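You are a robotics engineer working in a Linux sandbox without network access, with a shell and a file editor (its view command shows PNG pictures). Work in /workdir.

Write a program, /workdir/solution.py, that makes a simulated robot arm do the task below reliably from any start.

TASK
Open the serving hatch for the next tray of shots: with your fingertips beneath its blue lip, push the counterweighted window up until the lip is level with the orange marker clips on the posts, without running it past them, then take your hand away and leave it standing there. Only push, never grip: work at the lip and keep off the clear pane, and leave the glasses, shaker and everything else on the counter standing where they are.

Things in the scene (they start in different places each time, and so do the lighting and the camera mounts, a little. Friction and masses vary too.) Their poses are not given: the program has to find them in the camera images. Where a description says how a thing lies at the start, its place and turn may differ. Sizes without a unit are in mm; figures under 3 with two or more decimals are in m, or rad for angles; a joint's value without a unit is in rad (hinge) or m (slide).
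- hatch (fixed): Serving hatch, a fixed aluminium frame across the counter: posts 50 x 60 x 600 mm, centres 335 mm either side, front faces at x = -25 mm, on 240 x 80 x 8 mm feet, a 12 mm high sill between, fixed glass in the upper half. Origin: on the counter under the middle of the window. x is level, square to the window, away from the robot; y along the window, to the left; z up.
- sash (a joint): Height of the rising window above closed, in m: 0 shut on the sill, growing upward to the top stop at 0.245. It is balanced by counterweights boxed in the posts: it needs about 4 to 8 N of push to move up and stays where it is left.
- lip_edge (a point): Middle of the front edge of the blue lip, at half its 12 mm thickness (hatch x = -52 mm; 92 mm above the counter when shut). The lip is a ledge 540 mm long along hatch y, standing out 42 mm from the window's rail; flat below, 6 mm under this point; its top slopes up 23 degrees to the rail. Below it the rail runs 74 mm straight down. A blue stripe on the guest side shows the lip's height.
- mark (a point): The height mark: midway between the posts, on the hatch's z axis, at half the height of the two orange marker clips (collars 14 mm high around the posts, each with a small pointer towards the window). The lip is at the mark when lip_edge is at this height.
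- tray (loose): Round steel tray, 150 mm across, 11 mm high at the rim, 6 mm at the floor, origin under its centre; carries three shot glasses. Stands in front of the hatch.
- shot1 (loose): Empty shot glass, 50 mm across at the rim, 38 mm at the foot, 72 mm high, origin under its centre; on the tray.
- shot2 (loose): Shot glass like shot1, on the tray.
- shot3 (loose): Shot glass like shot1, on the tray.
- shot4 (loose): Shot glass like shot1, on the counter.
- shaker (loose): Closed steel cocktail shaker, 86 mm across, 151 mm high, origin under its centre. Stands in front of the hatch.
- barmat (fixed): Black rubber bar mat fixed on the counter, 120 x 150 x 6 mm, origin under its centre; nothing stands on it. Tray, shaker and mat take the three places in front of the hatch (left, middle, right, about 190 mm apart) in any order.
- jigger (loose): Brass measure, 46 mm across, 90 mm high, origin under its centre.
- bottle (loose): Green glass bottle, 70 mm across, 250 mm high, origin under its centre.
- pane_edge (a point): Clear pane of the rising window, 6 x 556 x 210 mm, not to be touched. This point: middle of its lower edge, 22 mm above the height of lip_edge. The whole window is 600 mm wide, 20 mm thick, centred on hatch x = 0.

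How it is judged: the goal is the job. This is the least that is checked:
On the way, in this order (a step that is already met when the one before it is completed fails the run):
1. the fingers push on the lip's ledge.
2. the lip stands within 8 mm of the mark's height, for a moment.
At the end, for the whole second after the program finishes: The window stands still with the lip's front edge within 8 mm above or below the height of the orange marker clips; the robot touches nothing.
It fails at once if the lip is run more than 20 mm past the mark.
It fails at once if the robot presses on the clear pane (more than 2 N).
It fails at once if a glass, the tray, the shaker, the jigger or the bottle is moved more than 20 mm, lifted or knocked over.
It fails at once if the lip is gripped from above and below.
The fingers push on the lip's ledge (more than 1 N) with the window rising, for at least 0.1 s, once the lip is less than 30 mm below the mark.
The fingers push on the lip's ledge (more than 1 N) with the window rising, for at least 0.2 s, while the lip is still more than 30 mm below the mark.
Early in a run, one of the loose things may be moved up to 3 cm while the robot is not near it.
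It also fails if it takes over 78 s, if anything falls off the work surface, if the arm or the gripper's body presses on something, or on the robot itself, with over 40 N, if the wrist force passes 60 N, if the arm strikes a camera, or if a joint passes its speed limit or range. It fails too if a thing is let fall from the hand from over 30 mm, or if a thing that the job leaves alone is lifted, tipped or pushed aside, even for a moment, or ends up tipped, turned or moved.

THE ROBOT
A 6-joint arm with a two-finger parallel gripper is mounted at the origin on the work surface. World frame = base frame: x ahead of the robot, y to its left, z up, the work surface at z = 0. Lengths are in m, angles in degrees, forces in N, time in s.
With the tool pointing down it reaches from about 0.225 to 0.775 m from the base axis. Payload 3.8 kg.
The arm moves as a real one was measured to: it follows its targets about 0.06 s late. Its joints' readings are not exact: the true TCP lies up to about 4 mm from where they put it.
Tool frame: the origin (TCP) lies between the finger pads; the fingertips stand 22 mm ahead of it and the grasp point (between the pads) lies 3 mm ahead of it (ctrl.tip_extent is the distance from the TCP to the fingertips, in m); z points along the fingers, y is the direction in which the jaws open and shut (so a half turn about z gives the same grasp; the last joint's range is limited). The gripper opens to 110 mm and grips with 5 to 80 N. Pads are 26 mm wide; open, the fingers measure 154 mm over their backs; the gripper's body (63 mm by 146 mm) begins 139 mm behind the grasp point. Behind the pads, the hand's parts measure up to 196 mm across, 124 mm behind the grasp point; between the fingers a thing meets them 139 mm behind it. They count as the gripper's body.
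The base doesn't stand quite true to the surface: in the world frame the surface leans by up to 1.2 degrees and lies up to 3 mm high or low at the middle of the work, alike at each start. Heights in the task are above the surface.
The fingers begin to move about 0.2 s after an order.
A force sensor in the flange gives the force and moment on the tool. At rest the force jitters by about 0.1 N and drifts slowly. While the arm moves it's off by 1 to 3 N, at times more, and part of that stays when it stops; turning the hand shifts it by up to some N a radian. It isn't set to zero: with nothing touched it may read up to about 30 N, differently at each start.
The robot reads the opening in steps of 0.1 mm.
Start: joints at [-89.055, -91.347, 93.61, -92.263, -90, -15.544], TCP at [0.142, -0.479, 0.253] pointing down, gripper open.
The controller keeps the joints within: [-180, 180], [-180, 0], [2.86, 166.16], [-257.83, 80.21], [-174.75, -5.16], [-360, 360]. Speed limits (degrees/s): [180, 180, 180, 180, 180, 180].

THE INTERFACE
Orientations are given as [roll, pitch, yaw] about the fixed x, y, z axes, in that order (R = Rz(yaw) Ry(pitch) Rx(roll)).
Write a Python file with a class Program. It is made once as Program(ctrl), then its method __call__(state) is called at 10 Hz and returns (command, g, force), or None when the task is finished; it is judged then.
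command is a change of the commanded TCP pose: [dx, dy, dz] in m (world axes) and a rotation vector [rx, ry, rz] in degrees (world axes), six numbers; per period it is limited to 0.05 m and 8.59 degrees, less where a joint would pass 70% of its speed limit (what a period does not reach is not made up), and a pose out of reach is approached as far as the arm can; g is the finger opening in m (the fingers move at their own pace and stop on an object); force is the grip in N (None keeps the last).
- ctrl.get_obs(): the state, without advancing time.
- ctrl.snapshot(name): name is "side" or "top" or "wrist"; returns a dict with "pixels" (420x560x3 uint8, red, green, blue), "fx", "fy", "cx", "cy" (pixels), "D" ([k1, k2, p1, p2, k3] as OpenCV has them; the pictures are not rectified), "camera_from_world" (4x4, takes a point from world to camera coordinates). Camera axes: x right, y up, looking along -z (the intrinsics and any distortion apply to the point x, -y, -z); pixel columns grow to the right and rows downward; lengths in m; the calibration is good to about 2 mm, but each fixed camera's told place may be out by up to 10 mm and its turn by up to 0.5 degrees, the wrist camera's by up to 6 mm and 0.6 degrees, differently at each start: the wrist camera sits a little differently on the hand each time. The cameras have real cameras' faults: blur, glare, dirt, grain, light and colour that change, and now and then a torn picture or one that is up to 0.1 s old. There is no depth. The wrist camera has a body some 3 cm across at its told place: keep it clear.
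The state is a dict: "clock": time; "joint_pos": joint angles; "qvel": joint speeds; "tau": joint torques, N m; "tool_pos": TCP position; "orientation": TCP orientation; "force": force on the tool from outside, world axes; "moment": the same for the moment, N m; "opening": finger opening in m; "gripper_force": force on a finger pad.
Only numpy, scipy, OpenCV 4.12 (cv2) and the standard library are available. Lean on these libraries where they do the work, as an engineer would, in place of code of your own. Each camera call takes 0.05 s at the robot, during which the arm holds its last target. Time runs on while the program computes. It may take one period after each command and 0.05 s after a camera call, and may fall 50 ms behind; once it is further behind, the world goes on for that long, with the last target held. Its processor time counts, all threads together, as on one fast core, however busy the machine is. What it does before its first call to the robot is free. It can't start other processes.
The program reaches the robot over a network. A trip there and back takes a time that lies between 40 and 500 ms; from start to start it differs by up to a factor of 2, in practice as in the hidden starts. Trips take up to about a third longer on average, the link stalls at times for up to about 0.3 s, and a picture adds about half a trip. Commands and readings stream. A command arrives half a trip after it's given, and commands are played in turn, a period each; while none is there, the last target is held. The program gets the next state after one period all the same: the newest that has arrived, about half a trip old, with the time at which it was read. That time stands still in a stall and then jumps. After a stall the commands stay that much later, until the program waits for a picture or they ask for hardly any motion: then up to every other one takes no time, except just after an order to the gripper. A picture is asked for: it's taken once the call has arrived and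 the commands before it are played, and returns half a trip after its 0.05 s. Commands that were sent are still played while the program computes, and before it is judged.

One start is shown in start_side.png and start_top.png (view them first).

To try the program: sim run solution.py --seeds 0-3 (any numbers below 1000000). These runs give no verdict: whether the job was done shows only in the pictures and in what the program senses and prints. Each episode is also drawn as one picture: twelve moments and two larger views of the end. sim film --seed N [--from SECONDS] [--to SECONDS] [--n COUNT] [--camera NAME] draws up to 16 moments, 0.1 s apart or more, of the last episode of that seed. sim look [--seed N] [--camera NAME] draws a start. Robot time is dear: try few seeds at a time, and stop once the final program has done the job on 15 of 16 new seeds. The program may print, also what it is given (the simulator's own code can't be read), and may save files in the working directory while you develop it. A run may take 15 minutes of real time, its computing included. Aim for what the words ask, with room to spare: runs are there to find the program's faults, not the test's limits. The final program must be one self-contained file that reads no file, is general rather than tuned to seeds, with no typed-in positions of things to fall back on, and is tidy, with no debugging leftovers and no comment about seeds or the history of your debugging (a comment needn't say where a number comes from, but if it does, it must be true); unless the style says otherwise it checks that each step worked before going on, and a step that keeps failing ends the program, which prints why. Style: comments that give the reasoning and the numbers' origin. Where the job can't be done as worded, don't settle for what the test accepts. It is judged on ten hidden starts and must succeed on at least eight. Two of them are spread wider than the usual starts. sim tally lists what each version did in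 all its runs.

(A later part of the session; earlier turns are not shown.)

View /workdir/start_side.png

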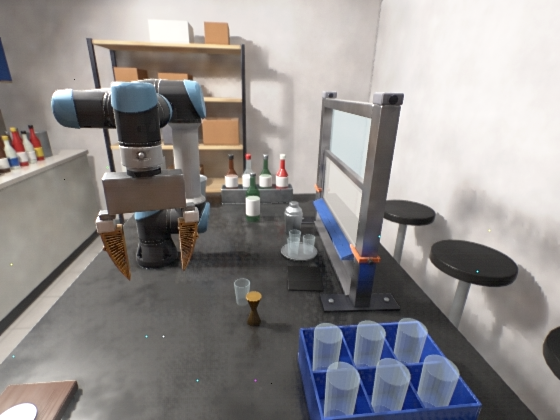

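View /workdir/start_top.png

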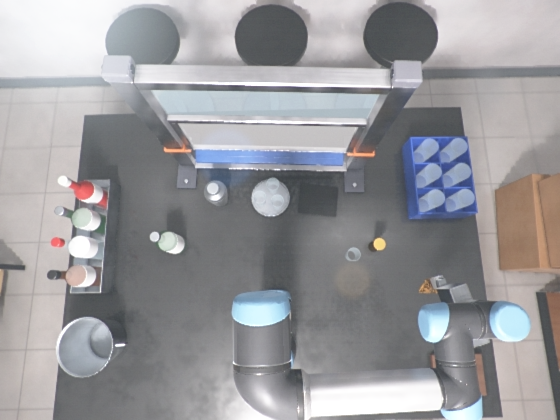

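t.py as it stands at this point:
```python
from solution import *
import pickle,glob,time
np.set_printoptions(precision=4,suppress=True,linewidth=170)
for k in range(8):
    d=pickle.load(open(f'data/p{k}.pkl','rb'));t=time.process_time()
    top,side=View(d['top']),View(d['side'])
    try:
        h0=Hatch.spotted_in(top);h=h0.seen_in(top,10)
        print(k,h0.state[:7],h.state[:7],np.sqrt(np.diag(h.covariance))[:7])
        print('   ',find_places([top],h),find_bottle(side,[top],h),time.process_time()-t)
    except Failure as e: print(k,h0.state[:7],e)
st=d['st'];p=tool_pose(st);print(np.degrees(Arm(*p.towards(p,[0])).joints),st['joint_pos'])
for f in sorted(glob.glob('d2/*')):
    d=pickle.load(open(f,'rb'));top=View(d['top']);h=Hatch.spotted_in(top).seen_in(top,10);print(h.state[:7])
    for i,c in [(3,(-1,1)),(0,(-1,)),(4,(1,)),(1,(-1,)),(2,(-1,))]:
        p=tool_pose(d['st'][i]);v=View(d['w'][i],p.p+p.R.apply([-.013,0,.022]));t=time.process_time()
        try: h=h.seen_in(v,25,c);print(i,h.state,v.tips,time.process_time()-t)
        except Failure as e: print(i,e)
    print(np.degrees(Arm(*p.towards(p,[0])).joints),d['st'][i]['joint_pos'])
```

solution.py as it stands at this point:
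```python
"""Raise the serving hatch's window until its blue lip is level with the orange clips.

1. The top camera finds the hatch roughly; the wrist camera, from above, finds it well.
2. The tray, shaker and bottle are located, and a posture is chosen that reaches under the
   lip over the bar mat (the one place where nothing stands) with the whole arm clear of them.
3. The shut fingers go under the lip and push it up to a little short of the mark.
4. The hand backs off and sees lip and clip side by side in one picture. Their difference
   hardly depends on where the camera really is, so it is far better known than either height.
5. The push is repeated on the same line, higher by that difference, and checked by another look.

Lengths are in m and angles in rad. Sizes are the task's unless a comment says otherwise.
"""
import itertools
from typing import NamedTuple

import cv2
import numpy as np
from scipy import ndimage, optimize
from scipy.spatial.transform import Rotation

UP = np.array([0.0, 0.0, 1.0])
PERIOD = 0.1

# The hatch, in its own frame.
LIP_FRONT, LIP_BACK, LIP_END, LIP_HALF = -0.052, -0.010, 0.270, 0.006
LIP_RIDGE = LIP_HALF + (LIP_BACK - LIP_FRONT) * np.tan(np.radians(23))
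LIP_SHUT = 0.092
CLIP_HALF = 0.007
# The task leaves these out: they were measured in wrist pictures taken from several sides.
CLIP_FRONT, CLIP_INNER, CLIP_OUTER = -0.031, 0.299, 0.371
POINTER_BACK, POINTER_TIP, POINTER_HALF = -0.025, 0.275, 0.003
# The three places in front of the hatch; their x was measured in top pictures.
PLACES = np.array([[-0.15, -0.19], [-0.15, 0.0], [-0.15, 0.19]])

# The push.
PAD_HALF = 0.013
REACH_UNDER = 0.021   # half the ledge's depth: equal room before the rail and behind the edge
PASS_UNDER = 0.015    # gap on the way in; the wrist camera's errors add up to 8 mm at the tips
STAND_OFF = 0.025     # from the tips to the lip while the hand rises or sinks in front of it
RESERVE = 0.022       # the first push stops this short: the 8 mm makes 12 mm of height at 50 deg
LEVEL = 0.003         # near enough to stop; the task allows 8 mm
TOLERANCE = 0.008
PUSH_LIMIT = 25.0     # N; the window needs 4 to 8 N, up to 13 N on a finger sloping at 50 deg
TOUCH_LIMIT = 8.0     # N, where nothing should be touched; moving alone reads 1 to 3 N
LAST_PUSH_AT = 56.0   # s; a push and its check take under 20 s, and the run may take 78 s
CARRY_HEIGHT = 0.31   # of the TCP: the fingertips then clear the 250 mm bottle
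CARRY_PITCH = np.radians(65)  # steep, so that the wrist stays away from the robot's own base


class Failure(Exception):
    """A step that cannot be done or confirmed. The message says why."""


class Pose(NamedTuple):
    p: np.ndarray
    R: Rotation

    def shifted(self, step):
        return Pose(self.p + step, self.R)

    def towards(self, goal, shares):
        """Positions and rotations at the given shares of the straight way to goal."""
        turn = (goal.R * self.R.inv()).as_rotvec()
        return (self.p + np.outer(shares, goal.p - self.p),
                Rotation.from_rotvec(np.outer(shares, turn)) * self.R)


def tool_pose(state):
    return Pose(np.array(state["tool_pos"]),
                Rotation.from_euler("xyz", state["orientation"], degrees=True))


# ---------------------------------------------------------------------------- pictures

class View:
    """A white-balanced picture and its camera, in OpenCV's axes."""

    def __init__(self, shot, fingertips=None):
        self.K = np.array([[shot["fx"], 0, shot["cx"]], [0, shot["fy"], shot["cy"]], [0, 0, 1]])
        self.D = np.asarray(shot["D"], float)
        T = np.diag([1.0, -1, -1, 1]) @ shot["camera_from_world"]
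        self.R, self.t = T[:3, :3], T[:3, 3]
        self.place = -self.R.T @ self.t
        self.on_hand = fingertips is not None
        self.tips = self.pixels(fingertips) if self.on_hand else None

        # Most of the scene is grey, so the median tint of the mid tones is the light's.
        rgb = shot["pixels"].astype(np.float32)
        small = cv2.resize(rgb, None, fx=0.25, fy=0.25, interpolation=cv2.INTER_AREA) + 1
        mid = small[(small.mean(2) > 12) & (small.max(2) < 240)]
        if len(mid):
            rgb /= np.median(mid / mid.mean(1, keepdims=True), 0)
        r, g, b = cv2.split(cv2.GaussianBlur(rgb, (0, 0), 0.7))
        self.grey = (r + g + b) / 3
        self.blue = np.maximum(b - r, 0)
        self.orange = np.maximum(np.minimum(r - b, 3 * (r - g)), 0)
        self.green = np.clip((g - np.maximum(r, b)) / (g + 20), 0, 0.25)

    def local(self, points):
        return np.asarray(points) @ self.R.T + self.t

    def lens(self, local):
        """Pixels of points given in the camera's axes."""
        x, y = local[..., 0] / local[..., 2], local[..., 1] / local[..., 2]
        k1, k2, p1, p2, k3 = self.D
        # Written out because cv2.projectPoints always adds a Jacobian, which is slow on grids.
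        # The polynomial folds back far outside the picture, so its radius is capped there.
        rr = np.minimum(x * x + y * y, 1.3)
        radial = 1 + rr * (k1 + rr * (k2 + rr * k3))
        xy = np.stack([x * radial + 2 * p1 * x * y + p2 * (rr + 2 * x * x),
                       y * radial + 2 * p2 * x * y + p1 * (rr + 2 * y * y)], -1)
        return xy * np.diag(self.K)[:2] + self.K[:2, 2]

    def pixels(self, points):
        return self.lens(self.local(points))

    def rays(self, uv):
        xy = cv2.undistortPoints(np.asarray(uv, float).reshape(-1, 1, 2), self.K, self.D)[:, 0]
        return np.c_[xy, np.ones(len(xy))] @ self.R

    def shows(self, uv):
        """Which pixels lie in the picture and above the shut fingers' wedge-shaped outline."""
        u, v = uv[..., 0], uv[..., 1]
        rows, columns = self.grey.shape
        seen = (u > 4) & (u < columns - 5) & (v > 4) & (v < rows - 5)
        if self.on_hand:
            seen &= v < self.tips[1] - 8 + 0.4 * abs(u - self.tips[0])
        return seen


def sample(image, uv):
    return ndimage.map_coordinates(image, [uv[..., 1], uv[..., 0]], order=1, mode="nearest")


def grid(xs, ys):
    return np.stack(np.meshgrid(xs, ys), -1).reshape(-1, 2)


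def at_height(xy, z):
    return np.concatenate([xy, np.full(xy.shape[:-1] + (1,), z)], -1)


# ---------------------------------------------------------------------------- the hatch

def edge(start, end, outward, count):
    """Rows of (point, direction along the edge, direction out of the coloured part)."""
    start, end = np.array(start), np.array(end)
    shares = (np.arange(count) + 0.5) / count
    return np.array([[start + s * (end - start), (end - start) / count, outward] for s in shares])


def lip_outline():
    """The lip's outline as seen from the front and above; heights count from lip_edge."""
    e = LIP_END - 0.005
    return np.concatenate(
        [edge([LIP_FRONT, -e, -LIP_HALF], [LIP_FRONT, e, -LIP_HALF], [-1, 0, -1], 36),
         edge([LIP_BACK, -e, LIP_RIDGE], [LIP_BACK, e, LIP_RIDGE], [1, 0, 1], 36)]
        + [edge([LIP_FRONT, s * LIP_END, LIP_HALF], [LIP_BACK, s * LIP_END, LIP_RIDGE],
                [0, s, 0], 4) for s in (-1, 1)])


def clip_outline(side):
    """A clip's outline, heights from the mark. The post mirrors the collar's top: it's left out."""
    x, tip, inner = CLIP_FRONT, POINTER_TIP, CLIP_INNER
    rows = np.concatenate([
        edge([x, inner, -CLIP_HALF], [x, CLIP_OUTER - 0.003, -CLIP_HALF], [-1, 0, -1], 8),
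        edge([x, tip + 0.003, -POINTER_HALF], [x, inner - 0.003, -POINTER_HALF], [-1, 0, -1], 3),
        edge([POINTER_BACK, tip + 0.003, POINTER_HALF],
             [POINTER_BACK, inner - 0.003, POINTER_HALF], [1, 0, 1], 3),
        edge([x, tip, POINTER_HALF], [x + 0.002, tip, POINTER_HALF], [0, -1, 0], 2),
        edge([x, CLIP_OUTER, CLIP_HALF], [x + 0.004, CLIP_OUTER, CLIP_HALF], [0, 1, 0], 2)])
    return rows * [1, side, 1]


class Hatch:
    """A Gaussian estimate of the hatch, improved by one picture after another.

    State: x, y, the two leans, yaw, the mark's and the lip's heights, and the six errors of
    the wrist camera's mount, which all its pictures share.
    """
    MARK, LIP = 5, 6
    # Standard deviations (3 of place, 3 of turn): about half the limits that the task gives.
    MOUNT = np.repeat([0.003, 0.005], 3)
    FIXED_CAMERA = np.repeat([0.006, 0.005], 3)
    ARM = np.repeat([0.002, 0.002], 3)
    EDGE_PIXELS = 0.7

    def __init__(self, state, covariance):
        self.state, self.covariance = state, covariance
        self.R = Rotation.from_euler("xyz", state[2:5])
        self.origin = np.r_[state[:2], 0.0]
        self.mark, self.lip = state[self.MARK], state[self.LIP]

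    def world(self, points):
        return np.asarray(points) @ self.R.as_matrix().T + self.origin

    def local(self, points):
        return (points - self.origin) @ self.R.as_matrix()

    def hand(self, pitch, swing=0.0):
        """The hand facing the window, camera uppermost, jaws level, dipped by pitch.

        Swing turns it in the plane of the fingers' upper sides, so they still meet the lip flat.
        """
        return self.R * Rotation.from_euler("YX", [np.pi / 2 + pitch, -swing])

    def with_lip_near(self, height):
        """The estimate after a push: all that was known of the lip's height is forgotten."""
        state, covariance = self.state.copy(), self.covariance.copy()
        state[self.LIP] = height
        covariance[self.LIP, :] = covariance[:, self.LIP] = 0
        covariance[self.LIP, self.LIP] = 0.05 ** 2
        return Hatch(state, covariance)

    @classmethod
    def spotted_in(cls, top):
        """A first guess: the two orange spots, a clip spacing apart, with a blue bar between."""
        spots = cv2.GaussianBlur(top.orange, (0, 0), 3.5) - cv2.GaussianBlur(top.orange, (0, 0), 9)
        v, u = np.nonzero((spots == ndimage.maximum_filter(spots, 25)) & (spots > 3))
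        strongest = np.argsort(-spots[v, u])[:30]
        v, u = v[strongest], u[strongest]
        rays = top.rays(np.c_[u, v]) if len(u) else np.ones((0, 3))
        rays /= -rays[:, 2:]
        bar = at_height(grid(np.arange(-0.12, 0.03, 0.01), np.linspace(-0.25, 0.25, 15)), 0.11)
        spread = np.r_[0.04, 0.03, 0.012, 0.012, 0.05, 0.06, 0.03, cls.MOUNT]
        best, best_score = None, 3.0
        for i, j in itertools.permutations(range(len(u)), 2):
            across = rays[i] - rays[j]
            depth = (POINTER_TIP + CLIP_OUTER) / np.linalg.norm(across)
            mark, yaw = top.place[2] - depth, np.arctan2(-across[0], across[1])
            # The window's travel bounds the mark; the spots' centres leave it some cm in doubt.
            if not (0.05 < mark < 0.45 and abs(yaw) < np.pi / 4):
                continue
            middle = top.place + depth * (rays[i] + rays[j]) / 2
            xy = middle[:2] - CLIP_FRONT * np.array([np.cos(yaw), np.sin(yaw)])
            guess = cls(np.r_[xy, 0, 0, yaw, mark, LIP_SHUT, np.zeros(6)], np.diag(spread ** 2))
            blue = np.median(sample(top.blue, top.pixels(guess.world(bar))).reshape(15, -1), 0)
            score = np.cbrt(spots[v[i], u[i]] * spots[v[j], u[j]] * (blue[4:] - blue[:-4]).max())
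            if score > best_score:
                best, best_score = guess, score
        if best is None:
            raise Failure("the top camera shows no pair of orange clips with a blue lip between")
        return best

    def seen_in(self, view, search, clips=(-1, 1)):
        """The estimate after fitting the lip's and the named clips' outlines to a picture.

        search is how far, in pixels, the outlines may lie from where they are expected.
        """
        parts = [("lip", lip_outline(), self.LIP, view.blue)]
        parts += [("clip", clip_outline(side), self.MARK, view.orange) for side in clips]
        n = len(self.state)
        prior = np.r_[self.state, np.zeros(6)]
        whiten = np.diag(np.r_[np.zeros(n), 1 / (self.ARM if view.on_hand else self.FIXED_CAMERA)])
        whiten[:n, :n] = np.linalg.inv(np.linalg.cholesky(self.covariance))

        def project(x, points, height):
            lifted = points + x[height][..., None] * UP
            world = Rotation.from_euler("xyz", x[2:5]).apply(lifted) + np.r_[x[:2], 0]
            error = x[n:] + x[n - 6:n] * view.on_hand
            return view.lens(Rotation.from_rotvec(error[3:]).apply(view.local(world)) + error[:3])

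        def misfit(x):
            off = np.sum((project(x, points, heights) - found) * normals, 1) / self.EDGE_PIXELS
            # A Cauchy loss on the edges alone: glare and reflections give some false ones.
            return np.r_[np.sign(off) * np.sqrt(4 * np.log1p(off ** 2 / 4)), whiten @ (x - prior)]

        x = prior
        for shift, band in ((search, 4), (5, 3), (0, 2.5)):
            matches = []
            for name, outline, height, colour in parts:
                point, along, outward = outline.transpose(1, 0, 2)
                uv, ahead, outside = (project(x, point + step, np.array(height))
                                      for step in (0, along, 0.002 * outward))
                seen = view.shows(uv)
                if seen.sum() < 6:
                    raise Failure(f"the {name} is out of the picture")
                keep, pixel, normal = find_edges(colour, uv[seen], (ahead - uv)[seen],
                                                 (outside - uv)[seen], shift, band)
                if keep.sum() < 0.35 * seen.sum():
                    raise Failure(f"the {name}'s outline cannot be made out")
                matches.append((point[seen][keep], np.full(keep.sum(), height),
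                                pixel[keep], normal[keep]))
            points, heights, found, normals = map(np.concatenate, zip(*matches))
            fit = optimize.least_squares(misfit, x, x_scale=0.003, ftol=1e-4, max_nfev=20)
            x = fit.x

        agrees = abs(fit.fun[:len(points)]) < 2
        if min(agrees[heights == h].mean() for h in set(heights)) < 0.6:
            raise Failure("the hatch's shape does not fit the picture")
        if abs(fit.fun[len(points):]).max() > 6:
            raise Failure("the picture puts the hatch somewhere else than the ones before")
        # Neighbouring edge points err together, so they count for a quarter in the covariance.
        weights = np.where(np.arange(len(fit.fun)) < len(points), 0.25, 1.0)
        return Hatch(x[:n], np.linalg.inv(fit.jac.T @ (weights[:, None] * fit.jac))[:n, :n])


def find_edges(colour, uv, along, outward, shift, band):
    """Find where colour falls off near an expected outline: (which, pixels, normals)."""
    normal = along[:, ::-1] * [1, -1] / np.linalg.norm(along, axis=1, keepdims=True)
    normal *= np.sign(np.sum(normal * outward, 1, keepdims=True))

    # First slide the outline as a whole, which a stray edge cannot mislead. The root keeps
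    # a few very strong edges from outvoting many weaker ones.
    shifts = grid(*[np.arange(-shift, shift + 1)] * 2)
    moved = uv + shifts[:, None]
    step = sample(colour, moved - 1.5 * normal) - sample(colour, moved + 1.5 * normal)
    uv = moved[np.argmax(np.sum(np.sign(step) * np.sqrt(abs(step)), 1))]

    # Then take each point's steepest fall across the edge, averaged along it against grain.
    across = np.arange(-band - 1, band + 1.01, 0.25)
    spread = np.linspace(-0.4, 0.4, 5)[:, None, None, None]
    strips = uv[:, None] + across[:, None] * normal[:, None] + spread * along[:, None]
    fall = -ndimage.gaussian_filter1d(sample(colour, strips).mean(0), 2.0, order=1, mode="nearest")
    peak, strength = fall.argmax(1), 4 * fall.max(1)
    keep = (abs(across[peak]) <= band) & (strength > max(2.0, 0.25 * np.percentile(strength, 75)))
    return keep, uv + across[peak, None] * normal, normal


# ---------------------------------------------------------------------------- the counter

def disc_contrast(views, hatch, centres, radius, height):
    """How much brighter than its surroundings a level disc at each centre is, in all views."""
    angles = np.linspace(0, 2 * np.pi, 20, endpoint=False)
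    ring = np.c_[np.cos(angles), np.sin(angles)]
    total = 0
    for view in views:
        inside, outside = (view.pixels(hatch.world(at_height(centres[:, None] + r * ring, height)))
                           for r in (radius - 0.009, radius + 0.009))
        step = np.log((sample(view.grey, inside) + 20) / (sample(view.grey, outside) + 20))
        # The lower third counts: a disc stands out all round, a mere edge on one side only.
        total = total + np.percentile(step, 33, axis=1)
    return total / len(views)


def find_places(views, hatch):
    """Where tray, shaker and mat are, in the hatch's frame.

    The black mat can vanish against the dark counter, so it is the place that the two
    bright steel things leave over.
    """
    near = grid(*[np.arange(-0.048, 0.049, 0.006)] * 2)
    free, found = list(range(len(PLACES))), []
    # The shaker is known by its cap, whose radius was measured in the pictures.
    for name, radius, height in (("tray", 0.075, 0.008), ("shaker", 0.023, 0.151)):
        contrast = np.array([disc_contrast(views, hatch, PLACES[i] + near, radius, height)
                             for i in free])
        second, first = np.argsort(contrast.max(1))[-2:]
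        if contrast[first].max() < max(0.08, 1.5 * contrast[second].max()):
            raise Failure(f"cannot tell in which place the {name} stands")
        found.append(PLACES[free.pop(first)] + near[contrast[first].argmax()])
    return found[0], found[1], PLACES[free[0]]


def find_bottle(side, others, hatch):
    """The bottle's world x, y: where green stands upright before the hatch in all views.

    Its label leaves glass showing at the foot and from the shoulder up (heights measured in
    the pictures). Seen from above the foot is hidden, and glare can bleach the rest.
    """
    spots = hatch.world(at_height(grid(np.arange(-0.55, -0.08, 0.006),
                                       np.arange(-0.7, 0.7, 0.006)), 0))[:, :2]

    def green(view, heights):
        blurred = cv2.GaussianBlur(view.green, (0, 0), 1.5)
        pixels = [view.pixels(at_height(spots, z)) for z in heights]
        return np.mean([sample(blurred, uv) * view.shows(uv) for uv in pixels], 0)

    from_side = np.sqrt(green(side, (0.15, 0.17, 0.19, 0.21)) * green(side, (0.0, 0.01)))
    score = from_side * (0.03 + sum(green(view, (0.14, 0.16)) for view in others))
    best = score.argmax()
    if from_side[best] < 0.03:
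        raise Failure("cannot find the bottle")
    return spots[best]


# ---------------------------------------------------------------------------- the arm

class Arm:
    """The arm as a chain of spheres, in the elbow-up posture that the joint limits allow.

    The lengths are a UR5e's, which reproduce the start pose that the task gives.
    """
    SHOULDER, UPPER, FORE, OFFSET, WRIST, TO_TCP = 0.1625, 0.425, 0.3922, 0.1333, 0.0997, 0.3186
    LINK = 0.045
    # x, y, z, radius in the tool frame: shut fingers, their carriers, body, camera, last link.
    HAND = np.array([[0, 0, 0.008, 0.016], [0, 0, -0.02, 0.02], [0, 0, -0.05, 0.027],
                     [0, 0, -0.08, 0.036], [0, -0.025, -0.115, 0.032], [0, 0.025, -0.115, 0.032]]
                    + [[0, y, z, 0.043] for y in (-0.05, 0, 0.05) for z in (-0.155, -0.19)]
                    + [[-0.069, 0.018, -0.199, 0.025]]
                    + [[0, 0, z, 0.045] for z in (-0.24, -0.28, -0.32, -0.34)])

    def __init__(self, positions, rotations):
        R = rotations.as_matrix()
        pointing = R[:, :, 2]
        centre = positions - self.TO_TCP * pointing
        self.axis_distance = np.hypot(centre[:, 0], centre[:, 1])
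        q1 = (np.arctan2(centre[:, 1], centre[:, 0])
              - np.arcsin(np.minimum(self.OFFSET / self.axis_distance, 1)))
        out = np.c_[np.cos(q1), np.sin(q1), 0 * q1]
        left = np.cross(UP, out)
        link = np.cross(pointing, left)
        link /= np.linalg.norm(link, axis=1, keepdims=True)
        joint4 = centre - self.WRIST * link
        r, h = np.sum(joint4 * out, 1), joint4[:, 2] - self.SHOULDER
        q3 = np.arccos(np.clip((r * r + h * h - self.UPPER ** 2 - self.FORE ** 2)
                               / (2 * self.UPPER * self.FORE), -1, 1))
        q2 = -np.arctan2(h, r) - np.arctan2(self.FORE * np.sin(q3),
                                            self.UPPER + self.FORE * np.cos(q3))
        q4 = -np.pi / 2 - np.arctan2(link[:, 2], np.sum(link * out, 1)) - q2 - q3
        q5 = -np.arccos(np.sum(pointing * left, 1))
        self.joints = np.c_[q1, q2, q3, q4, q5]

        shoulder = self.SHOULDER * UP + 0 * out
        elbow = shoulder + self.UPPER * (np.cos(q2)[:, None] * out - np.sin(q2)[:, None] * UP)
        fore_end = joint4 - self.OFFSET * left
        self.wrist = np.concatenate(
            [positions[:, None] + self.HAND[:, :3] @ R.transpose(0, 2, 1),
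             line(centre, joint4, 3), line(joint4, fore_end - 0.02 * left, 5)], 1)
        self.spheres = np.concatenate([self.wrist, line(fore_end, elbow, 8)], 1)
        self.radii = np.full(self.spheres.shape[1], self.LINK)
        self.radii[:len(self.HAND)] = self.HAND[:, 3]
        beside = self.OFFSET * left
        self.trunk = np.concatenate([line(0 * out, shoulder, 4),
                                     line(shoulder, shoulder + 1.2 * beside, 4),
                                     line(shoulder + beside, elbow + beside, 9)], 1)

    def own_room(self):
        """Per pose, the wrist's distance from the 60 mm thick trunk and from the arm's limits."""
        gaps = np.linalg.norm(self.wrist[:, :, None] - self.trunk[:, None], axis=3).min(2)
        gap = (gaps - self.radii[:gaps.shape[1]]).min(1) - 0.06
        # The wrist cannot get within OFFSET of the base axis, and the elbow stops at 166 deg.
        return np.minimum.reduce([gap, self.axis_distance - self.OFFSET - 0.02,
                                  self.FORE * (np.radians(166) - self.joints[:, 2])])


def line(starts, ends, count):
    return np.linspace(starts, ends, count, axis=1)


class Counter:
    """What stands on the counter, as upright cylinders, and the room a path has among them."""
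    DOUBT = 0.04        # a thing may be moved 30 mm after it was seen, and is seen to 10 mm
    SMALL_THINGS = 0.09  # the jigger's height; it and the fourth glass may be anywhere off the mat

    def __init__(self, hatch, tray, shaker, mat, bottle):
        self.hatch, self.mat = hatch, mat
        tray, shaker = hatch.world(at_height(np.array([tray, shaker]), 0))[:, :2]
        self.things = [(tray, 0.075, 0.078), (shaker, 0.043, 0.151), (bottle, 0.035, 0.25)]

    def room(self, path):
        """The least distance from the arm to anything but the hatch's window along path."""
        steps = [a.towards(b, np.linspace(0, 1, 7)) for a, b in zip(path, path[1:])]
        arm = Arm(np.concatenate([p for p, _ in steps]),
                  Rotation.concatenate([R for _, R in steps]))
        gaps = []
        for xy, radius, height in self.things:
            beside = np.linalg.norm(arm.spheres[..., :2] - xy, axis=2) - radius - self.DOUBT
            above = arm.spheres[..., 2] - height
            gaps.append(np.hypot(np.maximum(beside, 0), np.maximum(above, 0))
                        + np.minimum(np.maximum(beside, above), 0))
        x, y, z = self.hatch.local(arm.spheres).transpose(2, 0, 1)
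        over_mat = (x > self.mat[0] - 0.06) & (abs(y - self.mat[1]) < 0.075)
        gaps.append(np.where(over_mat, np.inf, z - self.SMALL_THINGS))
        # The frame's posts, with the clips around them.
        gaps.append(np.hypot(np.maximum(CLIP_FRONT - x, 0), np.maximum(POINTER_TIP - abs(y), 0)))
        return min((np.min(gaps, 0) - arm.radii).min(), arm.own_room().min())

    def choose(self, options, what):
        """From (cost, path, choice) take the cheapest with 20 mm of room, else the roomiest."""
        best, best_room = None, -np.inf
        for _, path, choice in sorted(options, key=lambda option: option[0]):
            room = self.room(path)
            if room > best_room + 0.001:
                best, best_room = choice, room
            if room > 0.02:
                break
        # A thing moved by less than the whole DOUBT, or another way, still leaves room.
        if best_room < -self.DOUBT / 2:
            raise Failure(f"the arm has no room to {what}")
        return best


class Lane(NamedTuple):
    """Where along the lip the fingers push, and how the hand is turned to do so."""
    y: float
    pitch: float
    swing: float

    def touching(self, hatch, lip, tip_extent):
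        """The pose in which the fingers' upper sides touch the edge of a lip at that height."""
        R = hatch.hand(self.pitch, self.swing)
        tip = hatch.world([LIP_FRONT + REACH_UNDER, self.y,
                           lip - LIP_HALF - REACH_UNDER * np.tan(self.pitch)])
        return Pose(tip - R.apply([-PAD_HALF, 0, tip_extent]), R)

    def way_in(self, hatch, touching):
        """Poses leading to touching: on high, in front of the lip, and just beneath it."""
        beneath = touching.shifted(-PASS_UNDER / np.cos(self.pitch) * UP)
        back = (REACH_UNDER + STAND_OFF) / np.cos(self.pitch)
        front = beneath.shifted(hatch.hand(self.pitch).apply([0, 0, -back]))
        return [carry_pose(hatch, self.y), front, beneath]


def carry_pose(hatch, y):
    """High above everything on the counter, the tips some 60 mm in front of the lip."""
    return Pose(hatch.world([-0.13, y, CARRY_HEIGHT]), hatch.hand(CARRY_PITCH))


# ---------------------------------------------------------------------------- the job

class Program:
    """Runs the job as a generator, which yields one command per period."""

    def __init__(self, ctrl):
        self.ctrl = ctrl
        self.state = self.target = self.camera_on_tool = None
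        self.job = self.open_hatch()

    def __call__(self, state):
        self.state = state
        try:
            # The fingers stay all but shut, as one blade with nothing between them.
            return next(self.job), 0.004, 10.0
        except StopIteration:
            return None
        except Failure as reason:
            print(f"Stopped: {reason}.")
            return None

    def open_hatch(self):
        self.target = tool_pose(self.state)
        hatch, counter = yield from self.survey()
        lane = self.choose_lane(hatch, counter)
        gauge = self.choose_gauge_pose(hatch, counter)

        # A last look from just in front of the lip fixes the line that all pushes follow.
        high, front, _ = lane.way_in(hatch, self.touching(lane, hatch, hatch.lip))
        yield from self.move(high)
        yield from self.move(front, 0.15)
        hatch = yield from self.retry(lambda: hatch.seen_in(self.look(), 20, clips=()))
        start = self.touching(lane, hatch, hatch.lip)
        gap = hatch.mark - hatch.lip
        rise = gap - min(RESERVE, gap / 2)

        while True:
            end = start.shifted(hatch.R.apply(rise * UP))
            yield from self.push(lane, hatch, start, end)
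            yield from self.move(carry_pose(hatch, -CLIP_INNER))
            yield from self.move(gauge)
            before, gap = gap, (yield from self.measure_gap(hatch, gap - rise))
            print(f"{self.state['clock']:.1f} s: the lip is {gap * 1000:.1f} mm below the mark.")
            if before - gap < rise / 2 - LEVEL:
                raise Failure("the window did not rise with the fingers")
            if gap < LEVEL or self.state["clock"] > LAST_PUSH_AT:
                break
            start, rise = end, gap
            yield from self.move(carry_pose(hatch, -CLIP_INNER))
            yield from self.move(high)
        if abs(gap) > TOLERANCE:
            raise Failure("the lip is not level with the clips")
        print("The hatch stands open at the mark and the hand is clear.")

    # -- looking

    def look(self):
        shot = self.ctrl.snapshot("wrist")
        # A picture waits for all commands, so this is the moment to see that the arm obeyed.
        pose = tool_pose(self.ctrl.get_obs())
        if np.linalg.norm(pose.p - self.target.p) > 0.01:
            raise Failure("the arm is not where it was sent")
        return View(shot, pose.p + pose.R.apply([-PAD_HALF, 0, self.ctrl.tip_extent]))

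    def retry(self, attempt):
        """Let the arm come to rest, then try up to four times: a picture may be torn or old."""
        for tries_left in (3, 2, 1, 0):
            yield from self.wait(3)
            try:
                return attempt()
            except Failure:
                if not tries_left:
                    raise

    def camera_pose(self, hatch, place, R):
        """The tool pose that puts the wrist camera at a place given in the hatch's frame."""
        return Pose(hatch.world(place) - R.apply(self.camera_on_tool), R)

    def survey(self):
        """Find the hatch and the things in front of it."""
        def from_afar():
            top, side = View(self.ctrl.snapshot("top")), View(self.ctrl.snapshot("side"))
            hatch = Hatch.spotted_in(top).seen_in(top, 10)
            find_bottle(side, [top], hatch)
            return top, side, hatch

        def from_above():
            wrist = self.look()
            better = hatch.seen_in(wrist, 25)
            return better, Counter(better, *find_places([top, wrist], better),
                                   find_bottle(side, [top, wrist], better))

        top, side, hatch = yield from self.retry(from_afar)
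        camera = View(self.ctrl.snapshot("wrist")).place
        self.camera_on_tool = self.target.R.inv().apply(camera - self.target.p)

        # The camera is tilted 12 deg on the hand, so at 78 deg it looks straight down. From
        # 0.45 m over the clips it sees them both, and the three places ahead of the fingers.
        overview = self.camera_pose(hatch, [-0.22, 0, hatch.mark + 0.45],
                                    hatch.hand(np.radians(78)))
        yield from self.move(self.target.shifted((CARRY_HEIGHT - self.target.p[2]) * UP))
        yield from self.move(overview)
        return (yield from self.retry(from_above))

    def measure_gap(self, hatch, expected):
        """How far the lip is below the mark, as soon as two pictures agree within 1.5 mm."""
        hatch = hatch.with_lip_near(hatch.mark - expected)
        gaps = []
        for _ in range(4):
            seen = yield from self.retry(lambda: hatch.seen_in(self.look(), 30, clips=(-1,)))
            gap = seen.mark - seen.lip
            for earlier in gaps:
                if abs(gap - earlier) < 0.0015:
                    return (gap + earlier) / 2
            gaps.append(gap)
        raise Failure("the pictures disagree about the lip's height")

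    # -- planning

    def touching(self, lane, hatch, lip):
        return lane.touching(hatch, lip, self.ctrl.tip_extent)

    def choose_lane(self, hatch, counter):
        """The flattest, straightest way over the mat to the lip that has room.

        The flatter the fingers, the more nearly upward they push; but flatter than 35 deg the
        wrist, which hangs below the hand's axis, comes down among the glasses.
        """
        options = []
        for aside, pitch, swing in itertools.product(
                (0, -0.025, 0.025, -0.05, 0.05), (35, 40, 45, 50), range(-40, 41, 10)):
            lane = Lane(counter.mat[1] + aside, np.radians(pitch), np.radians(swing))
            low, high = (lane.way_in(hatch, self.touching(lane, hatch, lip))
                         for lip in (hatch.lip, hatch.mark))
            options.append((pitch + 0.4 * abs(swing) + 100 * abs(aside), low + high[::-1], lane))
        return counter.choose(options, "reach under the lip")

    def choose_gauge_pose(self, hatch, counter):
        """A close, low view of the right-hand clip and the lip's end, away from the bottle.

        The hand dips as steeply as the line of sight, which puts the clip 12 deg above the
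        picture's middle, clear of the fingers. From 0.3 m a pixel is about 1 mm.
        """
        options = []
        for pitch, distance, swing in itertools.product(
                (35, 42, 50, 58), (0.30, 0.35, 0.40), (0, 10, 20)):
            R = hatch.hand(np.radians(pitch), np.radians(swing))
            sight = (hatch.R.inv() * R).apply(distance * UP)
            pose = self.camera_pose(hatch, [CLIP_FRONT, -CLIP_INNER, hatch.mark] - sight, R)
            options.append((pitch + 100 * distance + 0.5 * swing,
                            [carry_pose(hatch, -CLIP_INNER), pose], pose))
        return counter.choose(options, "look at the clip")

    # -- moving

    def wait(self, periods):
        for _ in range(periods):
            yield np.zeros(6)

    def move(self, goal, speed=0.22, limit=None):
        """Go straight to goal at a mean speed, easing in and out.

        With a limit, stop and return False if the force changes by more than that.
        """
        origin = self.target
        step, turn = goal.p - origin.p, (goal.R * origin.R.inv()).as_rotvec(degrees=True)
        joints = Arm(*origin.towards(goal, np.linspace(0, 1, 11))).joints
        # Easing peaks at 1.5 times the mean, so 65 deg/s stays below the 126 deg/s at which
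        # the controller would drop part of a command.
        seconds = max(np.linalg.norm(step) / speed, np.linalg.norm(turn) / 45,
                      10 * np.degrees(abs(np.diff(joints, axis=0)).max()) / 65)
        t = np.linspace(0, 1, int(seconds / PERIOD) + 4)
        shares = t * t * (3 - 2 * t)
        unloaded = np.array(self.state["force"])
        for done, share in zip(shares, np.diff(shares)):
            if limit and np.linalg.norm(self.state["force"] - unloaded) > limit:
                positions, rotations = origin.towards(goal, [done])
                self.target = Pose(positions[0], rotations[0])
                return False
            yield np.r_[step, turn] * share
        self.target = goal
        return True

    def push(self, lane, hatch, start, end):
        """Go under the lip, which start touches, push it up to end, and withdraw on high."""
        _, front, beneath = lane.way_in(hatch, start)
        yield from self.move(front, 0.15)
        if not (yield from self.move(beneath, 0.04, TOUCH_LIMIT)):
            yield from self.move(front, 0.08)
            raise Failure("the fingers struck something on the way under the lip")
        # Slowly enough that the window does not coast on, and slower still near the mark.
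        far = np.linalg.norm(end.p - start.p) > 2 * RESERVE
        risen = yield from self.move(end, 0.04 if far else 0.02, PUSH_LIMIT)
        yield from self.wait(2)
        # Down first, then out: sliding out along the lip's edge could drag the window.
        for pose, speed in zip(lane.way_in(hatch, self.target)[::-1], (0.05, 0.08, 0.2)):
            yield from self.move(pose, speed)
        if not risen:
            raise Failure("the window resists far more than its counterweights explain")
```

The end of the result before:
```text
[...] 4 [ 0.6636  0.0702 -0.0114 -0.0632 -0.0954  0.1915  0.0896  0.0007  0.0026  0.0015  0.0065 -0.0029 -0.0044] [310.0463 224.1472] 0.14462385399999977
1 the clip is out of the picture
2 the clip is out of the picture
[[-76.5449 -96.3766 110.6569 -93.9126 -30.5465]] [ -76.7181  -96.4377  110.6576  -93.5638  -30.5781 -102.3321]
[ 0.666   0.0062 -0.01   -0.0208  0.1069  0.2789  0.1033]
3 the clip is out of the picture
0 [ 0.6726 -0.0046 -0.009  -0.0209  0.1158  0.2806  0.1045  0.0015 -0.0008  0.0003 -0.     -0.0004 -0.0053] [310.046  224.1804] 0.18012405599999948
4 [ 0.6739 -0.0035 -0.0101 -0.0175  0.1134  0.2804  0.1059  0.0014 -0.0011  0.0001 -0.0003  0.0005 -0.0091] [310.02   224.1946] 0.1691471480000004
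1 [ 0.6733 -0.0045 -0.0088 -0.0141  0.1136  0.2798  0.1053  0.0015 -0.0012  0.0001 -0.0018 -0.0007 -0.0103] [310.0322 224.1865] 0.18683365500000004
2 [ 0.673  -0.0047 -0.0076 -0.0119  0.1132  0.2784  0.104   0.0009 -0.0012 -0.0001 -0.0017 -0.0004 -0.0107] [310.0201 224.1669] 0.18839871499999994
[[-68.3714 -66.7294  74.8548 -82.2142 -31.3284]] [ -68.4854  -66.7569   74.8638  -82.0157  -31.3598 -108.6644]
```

```bash
cd /workdir; cat > cal.py <<'E'
import solution as S
from solution import *
import pickle,glob
np.set_printoptions(precision=4,suppress=True,linewidth=170)
log=[];fe=S.find_edges
def spy(colour,uv,*a):
    r=fe(colour,uv,*a);log.append((uv,)+r);return r
S.find_edges=spy
ims=[]
for f in sorted(glob.glob('d2/*')):
    d=pickle.load(open(f,'rb'));top=View(d['top']);h=Hatch.spotted_in(top).seen_in(top,10);row=[]
    for i,c in [(0,(-1,)),(2,(-1,)),(4,(1,))]:
        p=tool_pose(d['st'][i]);v=View(d['w'][i],p.p+p.R.apply([-.013,0,.022]))
        try: h.seen_in(v,25,c)
        except Failure as e: print(e)
        k=4;im=cv2.resize(d['w'][i]['pixels'][...,::-1],None,fx=k,fy=k,interpolation=cv2.INTER_CUBIC)
        for uv,keep,px,n in log[-2:]:
            for a in uv: cv2.circle(im,tuple(((a+.5)*k).astype(int)),2,(0,255,0),-1)
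            for a in px[keep]: cv2.circle(im,tuple(((a+.5)*k).astype(int)),2,(255,0,255),-1)
        x={0:200,2:160,4:190}[i]
        row.append(im[135*k:285*k,x*k:(x+165+(40 if i==0 else 0))*k])
    ims.append(np.hstack(row))
cv2.imwrite('a.png',np.vstack(ims))
E
python3 cal.py
```

View /workdir/a.png

```text
the clip is out of the picture
```

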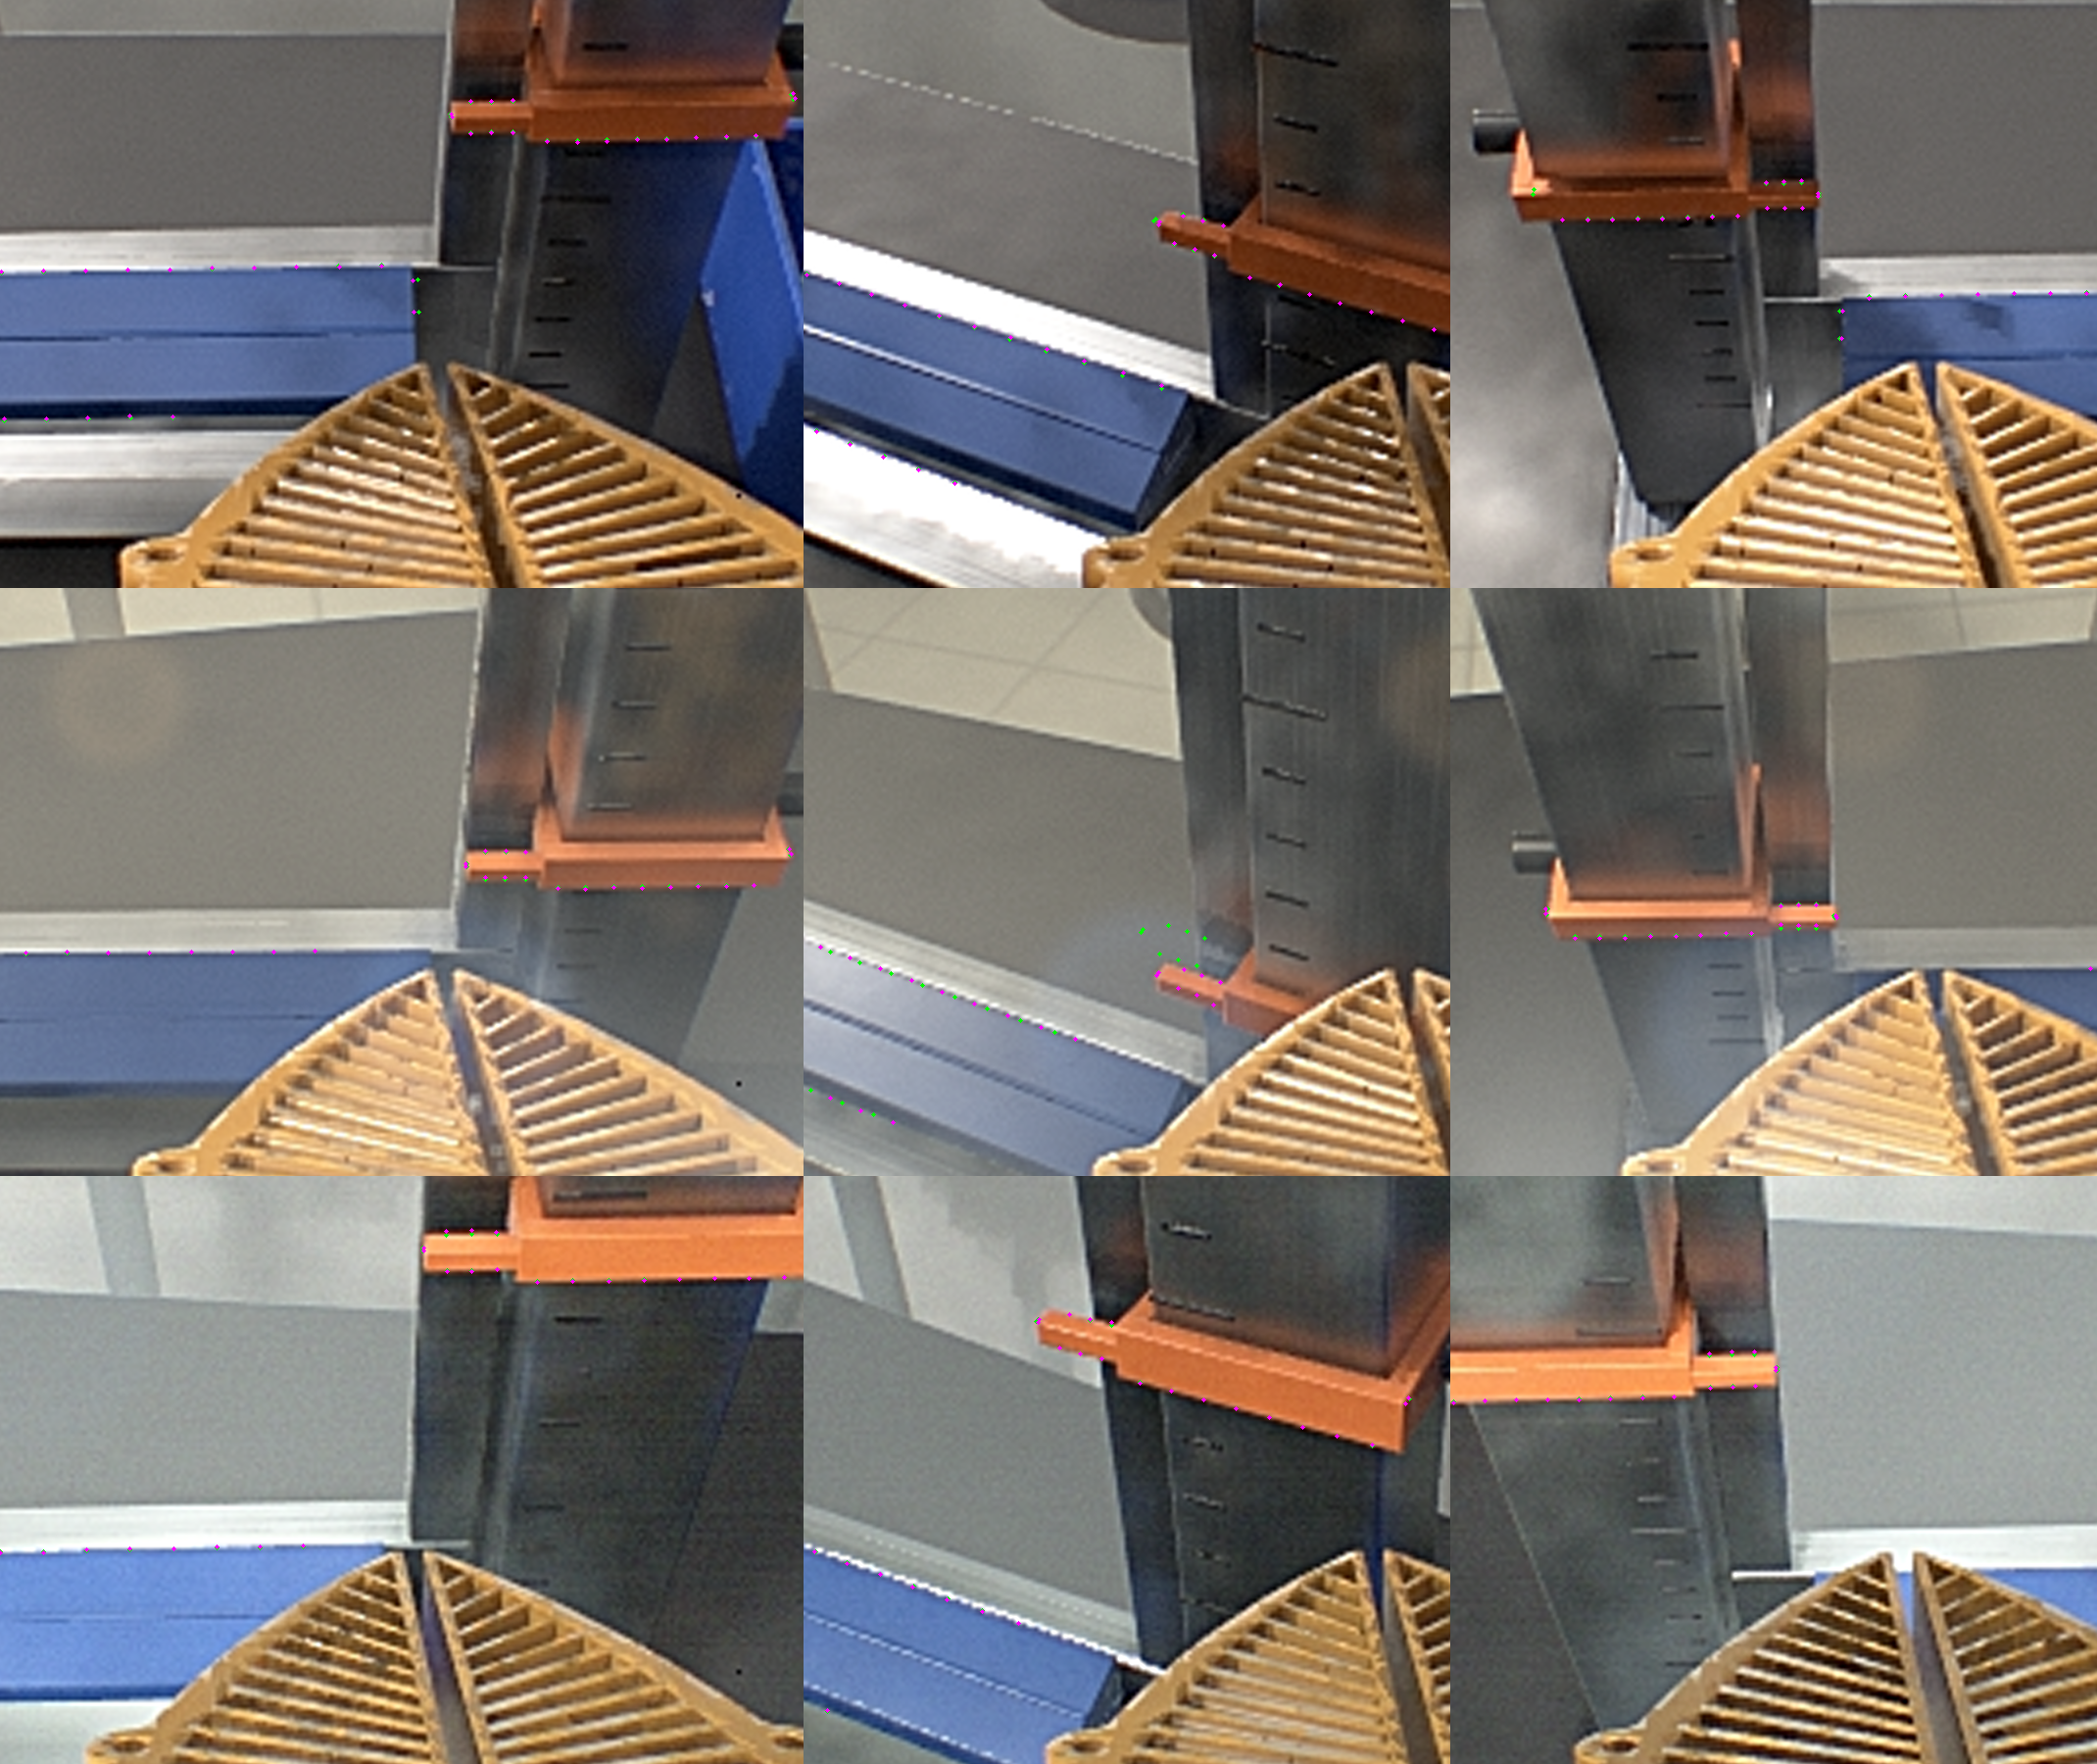

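```bash
cd /workdir; python3 - <<'E'
import re
s=open('solution.py').read()
s=s.replace("self.blue = np.maximum(b - r, 0)","""# As a share of the brightness, so that the lip's shaded front face is as blue as its top.
        self.blue = 200 * np.maximum(b - r, 0) / (b + r + 60)""")
s=s.replace("""            return np.r_[np.sign(off) * np.sqrt(4 * np.log1p(off ** 2 / 4)), whiten @ (x - prior)]""",
"""            robust = np.sign(off) * np.sqrt(4 * np.log1p(off ** 2 / 4))
            return np.r_[weights * robust, whiten @ (x - prior)]""")
s=s.replace("""            fit = optimize""","""            # Points along one edge err together, so the lip's many count for less each.
            weights = np.where(heights == self.LIP, 0.25, 0.5)
            fit = optimize""")
s=s.replace("abs(fit.fun[:len(points)]) < 2","abs(fit.fun[:len(points)] / weights) < 2.2")
s=s.replace("""        # Neighbouring edge points err together, so they count for a quarter in the covariance.
        weights = np.where(np.arange(len(fit.fun)) < len(points), 0.25, 1.0)
        return Hatch(x[:n], np.linalg.inv(fit.jac.T @ (weights[:, None] * fit.jac))[:n, :n])""","""        return Hatch(x[:n], np.linalg.inv(fit.jac.T @ fit.jac)[:n, :n])""")
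open('solution.py','w').write(s)
E
python3 t.py | tail -22
cat > cal2.py <<'E'
import solution as S
from solution import *
import pickle,glob,sys
np.set_printoptions(precision=4,suppress=True,linewidth=170)
names='LIP_RIDGE CLIP_FRONT CLIP_OUTER POINTER_BACK POINTER_TIP POINTER_HALF'.split()
g0=np.array([getattr(S,n) for n in names])
def outl(g):
    for n,v in zip(names,g): setattr(S,n,v)
    r=np.concatenate([S.lip_outline(),S.clip_outline(-1),S.clip_outline(1)])
    for n,v in zip(names,g0): setattr(S,n,v)
    return r
O=outl(g0);part=np.r_[[0]*80,[-1]*18,[1]*18]
eid=np.r_[[0]*36,[1]*36,[2]*8,([3]*8+[4]*3+[5]*3+[6]*2+[7]*2)*2]
obs=[];X=[]
for k,f in enumerate(sorted(glob.glob('d2/*'))):
    d=pickle.load(open(f,'rb'));top=View(d['top']);h=Hatch.spotted_in(top).seen_in(top,10)
    for i,c in [(3,(-1,1)),(0,(-1,)),(4,(1,)),(1,(-1,)),(2,(-1,))]:
        p=tool_pose(d['st'][i]);v=View(d['w'][i],p.p+p.R.apply([-.013,0,.022]))
        log=[];fe=S.find_edges
        def spy(colour,uv,*a):
            r=fe(colour,uv,*a);log.append((uv,)+r);return r
        S.find_edges=spy
        try: h=h.seen_in(v,25,c)
        except Failure as e: S.find_edges=fe;continue
        S.find_edges=fe
        pts=O[:,0]+np.where(part==0,h.lip,h.mark)[:,None]*UP
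        e=h.state[7:];uvp=v.lens(Rotation.from_rotvec(e[3:]).apply(v.local(h.world(pts)))+e[:3])
        idx=[];px=[];nn=[]
        for pt,(uv,keep,q,n) in zip((0,)+c,log[-1-len(c):]):
            I=np.nonzero(part==pt)[0]
            # align by shift then nearest
            j=np.linalg.norm(uv[:,None]-uvp[I][None],axis=2).argmin(1); sh=np.median(uv-uvp[I][j],0)
            j=np.linalg.norm(uv[:,None]-sh-uvp[I][None],axis=2).argmin(1)
            idx+=list(I[j][keep]);px+=list(q[keep]);nn+=list(n[keep])
        obs.append((k,i,v,np.array(idx),np.array(px),np.array(nn)))
    X.append(h.state)
def res(x,pr=False):
    o=outl(x[:6])[:,0];lean=x[6:8];out=[lean/.012,(x[:6]-g0)/.01]
    for m,(k,i,v,idx,px,nn) in enumerate(obs):
        s=x[8+13*k:21+13*k];e=x[47+6*m:53+6*m];out.append(e/np.repeat([.001,.0015],3));e=e+s[7:]
        P=o[idx]+np.where(part[idx]==0,s[6],s[5])[:,None]*UP
        w=Rotation.from_euler('xyz',np.r_[lean,0]).apply(Rotation.from_euler('z',s[4]).apply(P))+np.r_[s[:2],0]
        r=np.sum((v.lens(Rotation.from_rotvec(e[3:]).apply(v.local(w))+e[:3])-px)*nn,1)
        if pr: print(k,i,np.array([np.median(r[eid[idx]==j]) if (eid[idx]==j).any() else np.nan for j in range(8)]).round(2))
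        out.append(np.sign(r)*np.sqrt(np.log1p(r*r))/.5*np.where(part[idx]==0,.3,.6))
    for k in range(3): out+= [x[15+13*k:21+13*k]/Hatch.MOUNT,x[10+13*k:12+13*k]]
    return np.concatenate(out)
f=optimize.least_squares(res,np.r_[g0,0,0,np.ravel(X),np.zeros(6*len(obs))],x_scale=.003,max_nfev=30)
sd=np.sqrt(np.diag(np.linalg.inv(f.jac.T@f.jac)))
print(names,g0,f.x[:8],sd[:8],f.x[8:47].reshape(3,13),sep='\n');res(f.x,True)
E
python3 cal2.py
```

```text
[[-88.973  -91.305   93.5982 -92.2962 -89.9988]] [-89.0562 -91.3457  93.6098 -92.2671 -89.9988 -15.5462]
[ 0.6519 -0.1136 -0.0014 -0.0025  0.0266  0.2392  0.126 ]
3 [ 0.6503 -0.1124 -0.0105 -0.0008  0.0289  0.2348  0.1247 -0.0003  0.0005  0.0003 -0.0003  0.0003 -0.0046] [310.0478 224.1515] 0.14847466099999984
0 [ 0.6506 -0.1129 -0.0099 -0.0037  0.0285  0.2339  0.1227 -0.0002  0.0008  0.0001  0.0003  0.0005 -0.0054] [309.9979 224.2025] 0.10347842899999993
4 [ 0.652  -0.1122 -0.0104 -0.0061  0.0259  0.2342  0.1226 -0.0003  0.0007  0.0002  0.0011  0.0002 -0.0075] [310.0343 224.1899] 0.1093298749999998
1 [ 0.652  -0.1122 -0.0075 -0.0064  0.0267  0.2334  0.1213 -0.0003  0.0008  0.0002  0.0016 -0.0002 -0.0089] [309.9949 224.2078] 0.11369877299999986
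2 [ 0.6533 -0.1143 -0.0094 -0.0096  0.0254  0.233   0.1201 -0.001   0.0009 -0.0004  0.0008 -0.002  -0.0093] [310.0279 224.1792] 0.19725837000000013
[[-78.48   -64.6375  69.9572 -71.6398 -33.0862]] [ -78.591   -64.6503   69.9465  -71.4604  -33.1309 -117.8088]
[ 0.6627  0.0792  0.0006 -0.0024 -0.0942  0.2036  0.11  ]
3 [ 0.6537  0.0735 -0.013  -0.006  -0.096   0.1941  0.1015  0.0006  0.0017  0.0008 -0.001   0.003  -0.0028] [310.0633 224.1684] 0.16846610999999978
0 [ 0.654   0.0734 -0.0086 -0.0082 -0.0947  0.1928  0.0995  0.0006  0.0021  0.0005 -0.0006  0.0037 -0.0036] [310.0641 224.1868] 0.12249567200000033
4 [ 0.6547  0.0737 -0.0113 -0.0097 -0.0968  0.1927  0.0993  0.0005  0.0021  0.0006 -0.0002  0.003  -0.0044] [310.0463 224.1472] 0.11739267799999986
1 the clip is out of the picture
2 the clip is out of the picture
[[-76.5449 -96.3766 110.6569 -93.9126 -30.5465]] [ -76.7181  -96.4377  110.6576  -93.5638  -30.5781 -102.3321]
[ 0.6644  0.0064 -0.0013 -0.0031  0.11    0.2791  0.1132]
3 the clip is out of the picture
0 [ 0.6692 -0.0036 -0.0061 -0.0085  0.1141  0.2818  0.1077  0.0012 -0.0006 -0.0001 -0.0004  0.0008 -0.0039] [310.046  224.1804] 0.10891345699999988
4 [ 0.6718 -0.0038 -0.0093 -0.0111  0.1128  0.2803  0.1075  0.0012 -0.0007 -0.      0.0013  0.0001 -0.0084] [310.02   224.1946] 0.09764860199999958
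1 [ 0.671  -0.0045 -0.0075 -0.0088  0.1136  0.2802  0.1074  0.0013 -0.0007 -0.0001  0.0007 -0.0009 -0.0097] [310.0322 224.1865] 0.07726785499999966
2 [ 0.6721 -0.0051 -0.0071 -0.0099  0.1131  0.279   0.1056  0.0007 -0.0005 -0.0004  0.0002 -0.0012 -0.0105] [310.0201 224.1669] 0.11072552899999977
[[-68.3714 -66.7294  74.8548 -82.2142 -31.3284]] [ -68.4854  -66.7569   74.8638  -82.0157  -31.3598 -108.6644]
['LIP_RIDGE', 'CLIP_FRONT', 'CLIP_OUTER', 'POINTER_BACK', 'POINTER_TIP', 'POINTER_HALF']
[ 0.0238 -0.031   0.371  -0.025   0.275   0.003 ]
[ 0.0185 -0.0292  0.3726 -0.0228  0.277   0.0027 -0.0119  0.007 ]
[0.0006 0.0014 0.0006 0.0015 0.0005 0.0003 0.0026 0.0102]
[[ 0.6486 -0.1152  0.     -0.      0.0199  0.2308  0.1273 -0.0013 -0.0001 -0.0015 -0.0007 -0.0035 -0.0133]
 [ 0.6494  0.0729  0.      0.     -0.0997  0.1878  0.1036 -0.      0.0001 -0.0004  0.0008  0.0014 -0.0069]
 [ 0.6663 -0.0095  0.     -0.      0.1082  0.2782  0.1178 -0.0017 -0.0005 -0.0012  0.0002 -0.0039 -0.0129]]
0 3 [ 0.14 -0.08 -0.71  0.17 -0.11  0.56 -0.16   nan]
0 0 [-0.03 -0.09 -0.46 -0.19 -0.35 -0.24 -0.22 -0.22]
0 4 [-0.06 -0.15  0.04  0.03  0.06  0.17 -0.14 -0.3 ]
0 1 [ 0.6   0.36   nan -0.11   nan  0.    0.33  0.61]
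0 2 [ 0.13  0.38   nan  0.06  0.16 -0.25 -1.88 -0.62]
1 3 [ 0.03  0.04  0.42 -0.12  0.69  0.19 -0.28 -2.27]
1 0 [-0.03 -0.03   nan -0.15  0.24  0.01  0.23  0.11]
1 4 [ 0.   -0.01   nan -0.09  0.86  0.44  0.09 -0.02]
2 0 [-0.39 -0.12   nan -0.05 -0.19 -0.96  0.09  0.14]
2 4 [-0.12 -0.36   nan -0.09 -0.36 -0.39 -0.2  -0.14]
2 1 [ 0.07 -0.1    nan  0.06 -0.32 -0.23  0.1   0.1 ]
2 2 [-0.24 -0.29   nan  0.05 -0.15  0.08  0.79  0.55]
```

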